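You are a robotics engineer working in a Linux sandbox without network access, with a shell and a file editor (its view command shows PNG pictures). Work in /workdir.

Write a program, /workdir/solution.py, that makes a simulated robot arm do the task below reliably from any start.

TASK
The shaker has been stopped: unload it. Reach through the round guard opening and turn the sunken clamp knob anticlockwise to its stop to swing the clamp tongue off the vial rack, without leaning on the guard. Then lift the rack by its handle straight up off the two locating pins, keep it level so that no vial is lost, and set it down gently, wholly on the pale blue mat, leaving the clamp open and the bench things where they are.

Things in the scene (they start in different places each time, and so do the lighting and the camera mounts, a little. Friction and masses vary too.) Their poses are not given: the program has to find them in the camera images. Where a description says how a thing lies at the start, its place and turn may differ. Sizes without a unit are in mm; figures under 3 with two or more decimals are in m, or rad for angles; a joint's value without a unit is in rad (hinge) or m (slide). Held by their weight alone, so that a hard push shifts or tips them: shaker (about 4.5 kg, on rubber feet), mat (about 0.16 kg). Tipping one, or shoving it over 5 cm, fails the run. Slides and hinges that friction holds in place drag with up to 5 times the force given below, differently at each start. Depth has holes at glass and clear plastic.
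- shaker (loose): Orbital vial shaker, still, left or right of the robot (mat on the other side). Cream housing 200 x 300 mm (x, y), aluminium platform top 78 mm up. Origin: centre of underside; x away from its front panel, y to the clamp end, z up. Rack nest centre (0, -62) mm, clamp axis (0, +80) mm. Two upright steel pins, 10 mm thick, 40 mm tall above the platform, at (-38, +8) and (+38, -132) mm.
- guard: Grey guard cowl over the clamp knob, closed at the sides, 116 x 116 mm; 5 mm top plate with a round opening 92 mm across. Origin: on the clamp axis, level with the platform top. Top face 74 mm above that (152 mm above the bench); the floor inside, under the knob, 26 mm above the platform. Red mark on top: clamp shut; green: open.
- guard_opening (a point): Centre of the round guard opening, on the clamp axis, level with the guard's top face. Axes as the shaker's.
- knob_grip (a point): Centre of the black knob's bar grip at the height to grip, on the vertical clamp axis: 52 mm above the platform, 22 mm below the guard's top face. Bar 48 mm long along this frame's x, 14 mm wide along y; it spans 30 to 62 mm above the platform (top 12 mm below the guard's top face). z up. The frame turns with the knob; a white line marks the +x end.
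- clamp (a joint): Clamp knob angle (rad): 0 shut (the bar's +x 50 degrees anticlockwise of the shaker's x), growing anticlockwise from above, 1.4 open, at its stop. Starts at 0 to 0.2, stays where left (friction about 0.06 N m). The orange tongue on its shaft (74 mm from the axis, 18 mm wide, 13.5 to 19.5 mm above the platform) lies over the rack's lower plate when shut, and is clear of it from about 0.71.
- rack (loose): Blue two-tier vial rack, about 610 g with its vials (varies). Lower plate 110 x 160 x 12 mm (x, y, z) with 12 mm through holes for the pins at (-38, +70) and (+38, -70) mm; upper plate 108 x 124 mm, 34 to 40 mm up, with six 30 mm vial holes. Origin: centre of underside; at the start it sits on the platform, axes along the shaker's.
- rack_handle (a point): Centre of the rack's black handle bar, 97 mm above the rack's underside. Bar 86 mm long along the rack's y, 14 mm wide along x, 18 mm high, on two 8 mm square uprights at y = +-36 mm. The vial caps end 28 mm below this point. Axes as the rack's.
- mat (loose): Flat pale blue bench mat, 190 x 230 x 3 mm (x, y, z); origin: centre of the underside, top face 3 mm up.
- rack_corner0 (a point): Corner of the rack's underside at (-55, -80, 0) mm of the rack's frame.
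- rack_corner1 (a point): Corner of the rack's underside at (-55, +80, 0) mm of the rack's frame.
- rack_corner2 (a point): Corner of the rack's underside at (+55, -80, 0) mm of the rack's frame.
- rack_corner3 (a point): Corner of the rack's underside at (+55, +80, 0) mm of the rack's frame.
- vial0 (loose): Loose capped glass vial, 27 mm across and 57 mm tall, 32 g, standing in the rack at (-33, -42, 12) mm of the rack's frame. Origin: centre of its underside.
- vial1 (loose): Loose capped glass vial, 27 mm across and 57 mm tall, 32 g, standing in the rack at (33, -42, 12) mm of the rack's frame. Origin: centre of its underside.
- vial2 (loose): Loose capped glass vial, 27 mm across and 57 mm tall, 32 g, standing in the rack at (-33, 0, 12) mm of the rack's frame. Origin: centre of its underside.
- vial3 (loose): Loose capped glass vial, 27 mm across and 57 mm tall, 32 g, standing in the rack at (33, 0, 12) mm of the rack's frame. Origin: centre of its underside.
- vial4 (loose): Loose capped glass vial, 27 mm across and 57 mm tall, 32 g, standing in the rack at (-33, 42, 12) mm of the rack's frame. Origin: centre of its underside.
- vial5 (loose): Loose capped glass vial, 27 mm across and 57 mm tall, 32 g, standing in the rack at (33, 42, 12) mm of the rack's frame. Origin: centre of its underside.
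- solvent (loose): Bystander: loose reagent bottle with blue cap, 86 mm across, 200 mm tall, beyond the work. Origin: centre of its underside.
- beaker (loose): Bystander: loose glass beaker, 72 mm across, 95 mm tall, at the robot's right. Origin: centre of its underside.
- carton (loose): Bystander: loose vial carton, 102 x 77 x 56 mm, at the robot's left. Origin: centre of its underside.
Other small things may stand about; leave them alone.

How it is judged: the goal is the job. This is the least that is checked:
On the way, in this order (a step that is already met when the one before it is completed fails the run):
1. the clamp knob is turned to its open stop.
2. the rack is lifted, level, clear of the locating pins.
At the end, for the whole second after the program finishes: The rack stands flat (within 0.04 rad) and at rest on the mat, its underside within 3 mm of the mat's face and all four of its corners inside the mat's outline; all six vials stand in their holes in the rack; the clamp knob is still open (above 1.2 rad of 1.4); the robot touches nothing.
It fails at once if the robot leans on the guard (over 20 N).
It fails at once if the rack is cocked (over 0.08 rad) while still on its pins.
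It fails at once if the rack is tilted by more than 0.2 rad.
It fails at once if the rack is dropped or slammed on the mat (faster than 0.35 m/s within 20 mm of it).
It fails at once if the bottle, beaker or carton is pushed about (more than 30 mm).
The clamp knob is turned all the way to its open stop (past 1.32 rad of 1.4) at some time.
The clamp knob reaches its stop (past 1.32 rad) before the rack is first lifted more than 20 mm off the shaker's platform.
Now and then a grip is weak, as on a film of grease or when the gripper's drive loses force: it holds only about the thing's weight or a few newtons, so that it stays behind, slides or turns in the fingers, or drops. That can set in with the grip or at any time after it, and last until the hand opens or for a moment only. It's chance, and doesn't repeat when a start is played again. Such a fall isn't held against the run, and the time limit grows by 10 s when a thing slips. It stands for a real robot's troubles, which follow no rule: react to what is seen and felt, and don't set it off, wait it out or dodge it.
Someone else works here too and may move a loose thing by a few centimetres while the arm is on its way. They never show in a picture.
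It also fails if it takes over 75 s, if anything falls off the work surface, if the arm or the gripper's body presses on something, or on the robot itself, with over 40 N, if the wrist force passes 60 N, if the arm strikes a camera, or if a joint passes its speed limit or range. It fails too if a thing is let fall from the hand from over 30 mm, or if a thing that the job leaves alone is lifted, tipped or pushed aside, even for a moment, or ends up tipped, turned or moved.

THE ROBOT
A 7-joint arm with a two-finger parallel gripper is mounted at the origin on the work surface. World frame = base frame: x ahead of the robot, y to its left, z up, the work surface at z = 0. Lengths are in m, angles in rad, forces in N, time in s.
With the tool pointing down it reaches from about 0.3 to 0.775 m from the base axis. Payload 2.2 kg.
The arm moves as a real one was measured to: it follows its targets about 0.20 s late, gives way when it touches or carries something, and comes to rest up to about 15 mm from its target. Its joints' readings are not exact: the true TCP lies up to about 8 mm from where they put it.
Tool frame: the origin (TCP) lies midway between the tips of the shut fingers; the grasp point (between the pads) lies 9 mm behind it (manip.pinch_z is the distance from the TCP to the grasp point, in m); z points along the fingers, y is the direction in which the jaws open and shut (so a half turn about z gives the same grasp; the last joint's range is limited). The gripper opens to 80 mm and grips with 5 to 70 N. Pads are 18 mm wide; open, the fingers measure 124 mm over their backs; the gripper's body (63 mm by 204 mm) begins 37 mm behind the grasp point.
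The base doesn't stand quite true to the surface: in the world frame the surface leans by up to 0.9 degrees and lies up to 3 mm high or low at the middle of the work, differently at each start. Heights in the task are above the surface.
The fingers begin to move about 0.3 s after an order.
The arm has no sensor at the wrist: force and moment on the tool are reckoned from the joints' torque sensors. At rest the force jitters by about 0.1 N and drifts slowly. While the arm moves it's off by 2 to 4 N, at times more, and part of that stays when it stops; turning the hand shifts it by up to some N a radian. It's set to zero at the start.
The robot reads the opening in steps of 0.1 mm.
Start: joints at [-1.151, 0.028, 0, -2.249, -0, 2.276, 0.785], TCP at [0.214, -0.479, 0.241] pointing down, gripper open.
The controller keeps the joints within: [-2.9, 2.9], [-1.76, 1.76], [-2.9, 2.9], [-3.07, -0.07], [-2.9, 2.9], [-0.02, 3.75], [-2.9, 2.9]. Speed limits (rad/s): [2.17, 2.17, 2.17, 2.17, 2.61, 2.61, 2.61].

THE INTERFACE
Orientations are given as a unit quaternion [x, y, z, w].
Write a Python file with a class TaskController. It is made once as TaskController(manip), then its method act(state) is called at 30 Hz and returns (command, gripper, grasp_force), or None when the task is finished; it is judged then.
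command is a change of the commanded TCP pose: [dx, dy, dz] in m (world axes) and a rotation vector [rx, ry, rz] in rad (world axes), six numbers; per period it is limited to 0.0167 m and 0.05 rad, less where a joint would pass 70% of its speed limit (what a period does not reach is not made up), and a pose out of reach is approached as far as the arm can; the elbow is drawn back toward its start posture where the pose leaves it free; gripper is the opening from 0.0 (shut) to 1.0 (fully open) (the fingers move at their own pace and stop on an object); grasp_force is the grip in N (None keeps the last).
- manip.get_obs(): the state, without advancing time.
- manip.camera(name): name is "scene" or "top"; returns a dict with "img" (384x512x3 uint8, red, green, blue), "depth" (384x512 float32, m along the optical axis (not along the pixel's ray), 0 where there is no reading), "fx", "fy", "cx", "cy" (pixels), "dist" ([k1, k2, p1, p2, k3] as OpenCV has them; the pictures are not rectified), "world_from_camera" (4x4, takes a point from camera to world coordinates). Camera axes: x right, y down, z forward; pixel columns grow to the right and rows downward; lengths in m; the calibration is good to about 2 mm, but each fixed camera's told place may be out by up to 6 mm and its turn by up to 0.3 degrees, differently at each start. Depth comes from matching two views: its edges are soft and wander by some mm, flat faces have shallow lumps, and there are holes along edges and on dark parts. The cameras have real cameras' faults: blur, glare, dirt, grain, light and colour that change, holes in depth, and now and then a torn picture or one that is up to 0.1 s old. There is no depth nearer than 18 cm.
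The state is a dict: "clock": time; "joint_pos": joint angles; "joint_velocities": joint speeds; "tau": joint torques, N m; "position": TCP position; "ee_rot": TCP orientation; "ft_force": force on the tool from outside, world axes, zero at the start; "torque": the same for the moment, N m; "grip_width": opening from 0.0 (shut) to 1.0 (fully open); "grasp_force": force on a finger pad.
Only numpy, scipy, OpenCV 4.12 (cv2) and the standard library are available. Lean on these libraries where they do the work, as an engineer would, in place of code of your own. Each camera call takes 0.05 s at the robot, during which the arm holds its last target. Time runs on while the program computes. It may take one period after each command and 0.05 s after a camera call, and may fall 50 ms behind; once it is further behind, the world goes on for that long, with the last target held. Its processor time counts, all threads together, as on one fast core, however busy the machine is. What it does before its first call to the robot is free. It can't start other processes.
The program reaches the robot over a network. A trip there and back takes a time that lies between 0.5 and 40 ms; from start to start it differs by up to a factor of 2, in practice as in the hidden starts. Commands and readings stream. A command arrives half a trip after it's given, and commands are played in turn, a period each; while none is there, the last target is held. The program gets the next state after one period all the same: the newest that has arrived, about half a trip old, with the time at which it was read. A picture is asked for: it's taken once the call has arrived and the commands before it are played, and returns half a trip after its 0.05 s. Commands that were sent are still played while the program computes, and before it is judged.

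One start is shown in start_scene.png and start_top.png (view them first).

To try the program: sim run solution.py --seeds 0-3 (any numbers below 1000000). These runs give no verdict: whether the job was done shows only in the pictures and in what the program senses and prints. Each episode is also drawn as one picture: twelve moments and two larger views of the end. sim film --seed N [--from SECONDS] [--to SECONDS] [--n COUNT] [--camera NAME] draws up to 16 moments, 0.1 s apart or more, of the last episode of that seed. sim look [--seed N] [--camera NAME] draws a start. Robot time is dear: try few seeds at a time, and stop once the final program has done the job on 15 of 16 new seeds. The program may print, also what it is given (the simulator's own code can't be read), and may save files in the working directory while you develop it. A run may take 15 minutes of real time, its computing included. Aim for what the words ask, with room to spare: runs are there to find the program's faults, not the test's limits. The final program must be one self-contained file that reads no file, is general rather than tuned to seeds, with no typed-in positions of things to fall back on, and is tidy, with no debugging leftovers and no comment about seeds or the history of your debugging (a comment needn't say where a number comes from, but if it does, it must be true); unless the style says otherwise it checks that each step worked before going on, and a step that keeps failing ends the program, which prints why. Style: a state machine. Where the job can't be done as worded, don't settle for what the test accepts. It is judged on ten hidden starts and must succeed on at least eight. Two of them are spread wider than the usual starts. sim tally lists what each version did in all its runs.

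View /workdir/start_scene.png

View /workdir/start_top.png

```bash
cd /workdir; ls -la; sim --help; sim run --help; sim look --help; sim film --help; nproc; python3 -c "import cv2, scipy, numpy; print(cv2.__version__, scipy.__version__, numpy.__version__)"
```

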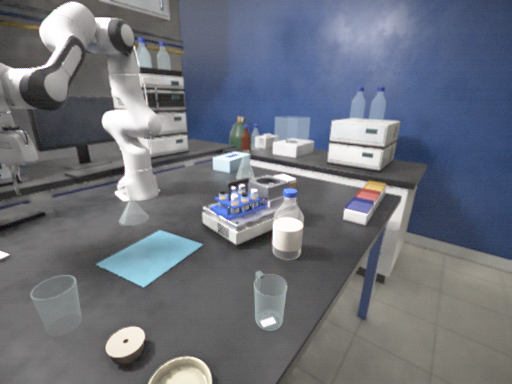

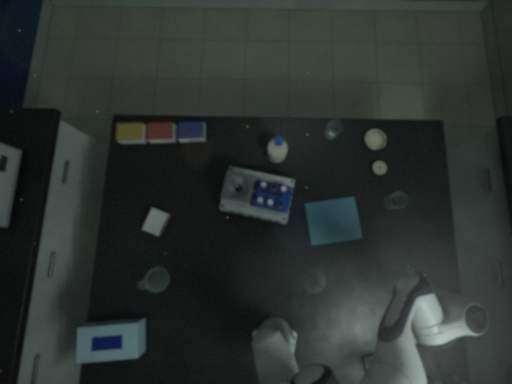

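```text
total 512
drwxr-xr-x  3 agent agent   4096 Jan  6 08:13 .
drwxr-xr-x 23 root  root    4096 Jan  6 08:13 ..
drwxr-xr-x  2 agent agent   4096 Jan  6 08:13 pics
-rw-r--r--  1 agent agent 284588 Jan  1  1970 start_scene.png
-rw-r--r--  1 agent agent 224422 Jan  1  1970 start_top.png
usage: sim [-h] {run,look,film,tally} ...

positional arguments:
  {run,look,film,tally}

options:
  -h, --help            show this help message and exit
usage: sim run [-h] [--seeds SEEDS] [--film] program

positional arguments:
  program

options:
  -h, --help     show this help message and exit
  --seeds SEEDS
  --film
usage: sim look [-h] [--seed SEED] [--camera CAMERA]

options:
  -h, --help       show this help message and exit
  --seed SEED
  --camera CAMERA
usage: sim film [-h] [--seed SEED] [--from START] [--to STOP] [--n N]
                [--camera CAMERA]

options:
  -h, --help       show this help message and exit
  --seed SEED
  --from START
  --to STOP
  --n N
  --camera CAMERA
4
4.12.0 1.16.1 2.3.5
```

```bash
cd /workdir; mkdir -p data; cat > grab.py <<'E'
import numpy as np, pickle, time, os
class TaskController:
    def __init__(s, manip):
        s.m=manip
    def act(s, st):
        fr={'scene':[], 'top':[]}
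        for i in range(6):
            for n in fr: fr[n].append(s.m.camera(n))
        k=len(os.listdir('/workdir/data'))
        pickle.dump((fr,st),open(f'/workdir/data/g{time.time():.2f}.pkl','wb'))
        print(st, s.m.pinch_z, [a for a in dir(s.m) if a[0]!='_'])
        for n in fr: print({k:v for k,v in fr[n][0].items() if k not in('img','depth')})
        return None
E
time sim run grab.py --seeds 0-3; ls -la data pics; sim tally
```

```text
seed 0: ran (2.13 s)
  peaks (forces smoothed over 0.04 s; joint_speed as a share of its limit): {'wrist_N': 0.08, 'joint_speed': 0.0}
  printed:
    {'clock': 0.0, 'joint_pos': array([-1.15110153e+00,  2.93668275e-02,  1.18745072e-04, -2.24857194e+00,
           -5.81438290e-08,  2.27619371e+00,  7.85402836e-01]), 'joint_velocities': array([-2.09783279e-03, -3.33819319e-04, -1.78795728e-03, -2.83252151e-05,
            1.06946434e-03,  2.78767188e-03,  1.11227866e-04]), 'tau': array([-9.78250248e-02, -2.92207886e+01, -5.90622908e-02,  2.10808018e+01,
            4.81030623e-01,  2.31466214e+00,  2.27633278e-02]), 'position': array([ 0.2139373 , -0.47930435,  0.24033538]), 'ee_rot': array([ 8.38923057e-01, -5.44249340e-01, -7.31048554e-04, -4.76311665e-04]), 'ft_force': array([0., 0., 0.]), 'torque': array([-0.00170309, -0.00110162, -0.00256172]), 'grasp_force': 0.0, 'grip_width': 1.000136645962733} 0.0088 ['MotionError', 'camera', 'get_obs', 'pinch_z']
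    {'fx': 264.21333333333337, 'fy': 264.21333333333337, 'cx': 255.5, 'cy': 191.5, 'dist': array([-0.0033,  0.0014,  0.    ,  0.    ,  0.    ]), 'world_from_camera': array([[ 0.79457485,  0.23325429, -0.56057404,  1.12675376],
           [ 0.60713065, -0.29524016,  0.73771649, -0.64191425],
           [ 0.00657156, -0.92651265, -0.37620623,  0.47759724],
           [ 0.        ,  0.        ,  0.        ,  1.        ]])}
    {'fx': 281.728, 'fy': 281.728, 'cx': 262.73199999999997, 'cy': 185.804, 'dist': array([0., 0., 0., 0., 0.]), 'world_from_camera': array([[-0.00728549, -0.98034179,  0.19717225,  0.38111996],
           [-0.99995151,  0.00844876,  0.00505921,  0.03721445],
           [-0.00662561, -0.19712583, -0.98035581,  1.24571878],
           [ 0.        ,  0.        ,  0.        ,  1.        ]])}
seed 1: ran (2.1 s)
  peaks (forces smoothed over 0.04 s; joint_speed as a share of its limit): {'wrist_N': 0.06, 'joint_speed': 0.0}
  printed:
    {'clock': 0.0, 'joint_pos': array([-1.15109953e+00,  2.93637239e-02,  1.00375265e-04, -2.24857368e+00,
            4.33934804e-07,  2.27619739e+00,  7.85399255e-01]), 'joint_velocities': array([-0.00181325,  0.0008588 ,  0.00238467,  0.00220828,  0.0009399 ,
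            0.00171772,  0.00112211]), 'tau': array([ 3.43632967e-01, -2.92903096e+01,  3.71437483e-01,  2.10482507e+01,
            4.79076818e-01,  2.30940431e+00,  2.23909880e-02]), 'position': array([ 0.21392961, -0.4793082 ,  0.24033657]), 'ee_rot': array([ 8.38919492e-01, -5.44254838e-01, -7.28978757e-04, -4.74880713e-04]), 'ft_force': array([0., 0., 0.]), 'torque': array([ 0.00252793, -0.00578379,  0.00171119]), 'grasp_force': 0.0, 'grip_width': 1.000136645962733} 0.0088 ['MotionError', 'camera', 'get_obs', 'pinch_z']
    {'fx': 264.21333333333337, 'fy': 264.21333333333337, 'cx': 255.5, 'cy': 191.5, 'dist': array([-0.0033,  0.0014,  0.    ,  0.    ,  0.    ]), 'world_from_camera': array([[ 0.80278635,  0.19943408, -0.56192537,  1.13486808],
           [ 0.59626341, -0.27167893,  0.75542075, -0.65895599],
           [-0.00200665, -0.941497  , -0.33701538,  0.43632202],
           [ 0.        ,  0.        ,  0.        ,  1.        ]])}
    {'fx': 281.728, 'fy': 281.728, 'cx': 262.73199999999997, 'cy': 185.804, 'dist': array([0., 0., 0., 0., 0.]), 'world_from_camera': array([[-4.12353391e-02, -9.80290021e-01,  1.93212635e-01,
             3.79015956e-01],
           [-9.99117426e-01,  4.20042298e-02, -1.17066001e-04,
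             5.92283260e-02],
           [-8.00098927e-03, -1.93046938e-01, -9.81156901e-01,
             1.26685525e+00],
           [ 0.00000000e+00,  0.00000000e+00,  0.00000000e+00,
             1.00000000e+00]])}
seed 2: ran (2.2 s)
  peaks (forces smoothed over 0.04 s; joint_speed as a share of its limit): {'wrist_N': 0.06, 'joint_speed': 0.0}
  printed:
    {'clock': 0.0, 'joint_pos': array([-1.15109721e+00,  2.93697965e-02,  1.33015760e-04, -2.24857198e+00,
           -1.53686249e-06,  2.27620054e+00,  7.85400643e-01]), 'joint_velocities': array([ 0.00128362,  0.00053578,  0.00122785, -0.00157011,  0.00100387,
            0.00027291,  0.00025904]), 'tau': array([-2.03042220e-01, -2.92044971e+01, -1.65947630e-01,  2.10877160e+01,
            4.83403329e-01,  2.31625430e+00,  1.87146207e-02]), 'position': array([ 0.21394658, -0.47930152,  0.2403344 ]), 'ee_rot': array([ 8.38928974e-01, -5.44240222e-01, -7.29641058e-04, -4.74969543e-04]), 'ft_force': array([0., 0., 0.]), 'torque': array([ 0.00063665,  0.00332145, -0.00180899]), 'grasp_force': 0.0, 'grip_width': 1.000136645962733} 0.0088 ['MotionError', 'camera', 'get_obs', 'pinch_z']
    {'fx': 264.21333333333337, 'fy': 264.21333333333337, 'cx': 255.5, 'cy': 191.5, 'dist': array([-0.0033,  0.0014,  0.    ,  0.    ,  0.    ]), 'world_from_camera': array([[ 0.78778369,  0.21782561, -0.57615003,  1.14470685],
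           [ 0.61576247, -0.30170871,  0.72787941, -0.63656771],
           [-0.0152787 , -0.92818309, -0.37181004,  0.46029578],
           [ 0.        ,  0.        ,  0.        ,  1.        ]])}
    {'fx': 281.728, 'fy': 281.728, 'cx': 262.73199999999997, 'cy': 185.804, 'dist': array([0., 0., 0., 0., 0.]), 'world_from_camera': array([[-0.11079904, -0.97279086,  0.20347364,  0.37137208],
           [-0.99380765,  0.11017077, -0.01444814,  0.06193723],
           [-0.00836183, -0.2038145 , -0.97897382,  1.2684064 ],
           [ 0.        ,  0.        ,  0.        ,  1.        ]])}
seed 3: ran (2.13 s)
  peaks (forces smoothed over 0.04 s; joint_speed as a share of its limit): {'wrist_N': 0.07, 'joint_speed': 0.0}
  printed:
    {'clock': 0.0, 'joint_pos': array([-1.15109887e+00,  2.93473291e-02,  1.72182024e-04, -2.24857760e+00,
            3.00836468e-06,  2.27619216e+00,  7.85400997e-01]), 'joint_velocities': array([ 0.00011889,  0.00111168, -0.00049259, -0.001673  , -0.00022181,
           -0.00076794,  0.00035432]), 'tau': array([-4.49013201e-01, -2.94313494e+01, -4.09759859e-01,  2.09710258e+01,
            4.81431469e-01,  2.29964678e+00,  2.48513805e-02]), 'position': array([ 0.21396427, -0.47929139,  0.24034302]), 'ee_rot': array([ 8.38938278e-01, -5.44225886e-01, -7.24850074e-04, -4.74586069e-04]), 'ft_force': array([0., 0., 0.]), 'torque': array([-0.00168245, -0.00233891, -0.0035766 ]), 'grasp_force': 0.0, 'grip_width': 1.000136645962733} 0.0088 ['MotionError', 'camera', 'get_obs', 'pinch_z']
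    {'fx': 264.21333333333337, 'fy': 264.21333333333337, 'cx': 255.5, 'cy': 191.5, 'dist': array([-0.0033,  0.0014,  0.    ,  0.    ,  0.    ]), 'world_from_camera': array([[ 0.7896966 ,  0.24248797, -0.56354136,  1.1381788 ],
           [ 0.61343384, -0.29885792,  0.73101496, -0.64920944],
           [ 0.00884354, -0.92297537, -0.38475741,  0.47059979],
           [ 0.        ,  0.        ,  0.        ,  1.        ]])}
    {'fx': 281.728, 'fy': 281.728, 'cx': 262.73199999999997, 'cy': 185.804, 'dist': array([0., 0., 0., 0., 0.]), 'world_from_camera': array([[ 0.02321129, -0.98233441,  0.18568881,  0.36887907],
           [-0.99967819, -0.02090462,  0.01437078,  0.05287152],
           [-0.01023516, -0.18596262, -0.98250351,  1.26473194],
           [ 0.        ,  0.        ,  0.        ,  1.        ]])}
4 run
data:
total 64552
drwxr-xr-x 2 agent agent     4096 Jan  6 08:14 .
drwxr-xr-x 4 agent agent     4096 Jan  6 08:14 ..
-rw-r--r-- 1 agent agent 16520518 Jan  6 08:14 g1799223276.50.pkl
-rw-r--r-- 1 agent agent 16520518 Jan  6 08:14 g1799223276.99.pkl
-rw-r--r-- 1 agent agent 16520518 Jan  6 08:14 g1799223277.02.pkl
-rw-r--r-- 1 agent agent 16520518 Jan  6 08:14 g1799223277.03.pkl

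pics:
total 8
drwxr-xr-x 2 agent agent 4096 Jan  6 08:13 .
drwxr-xr-x 4 agent agent 4096 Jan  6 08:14 ..
version 1, grab.py: 4 runs, on seeds 0-3; peak wrist force 0 N, highest fall 0 mm, largest shift of a thing to be left alone 0 mm
The program as it stands hasn't run.

real	0m14.141s
user	0m0.029s
sys	0m0.008s
```

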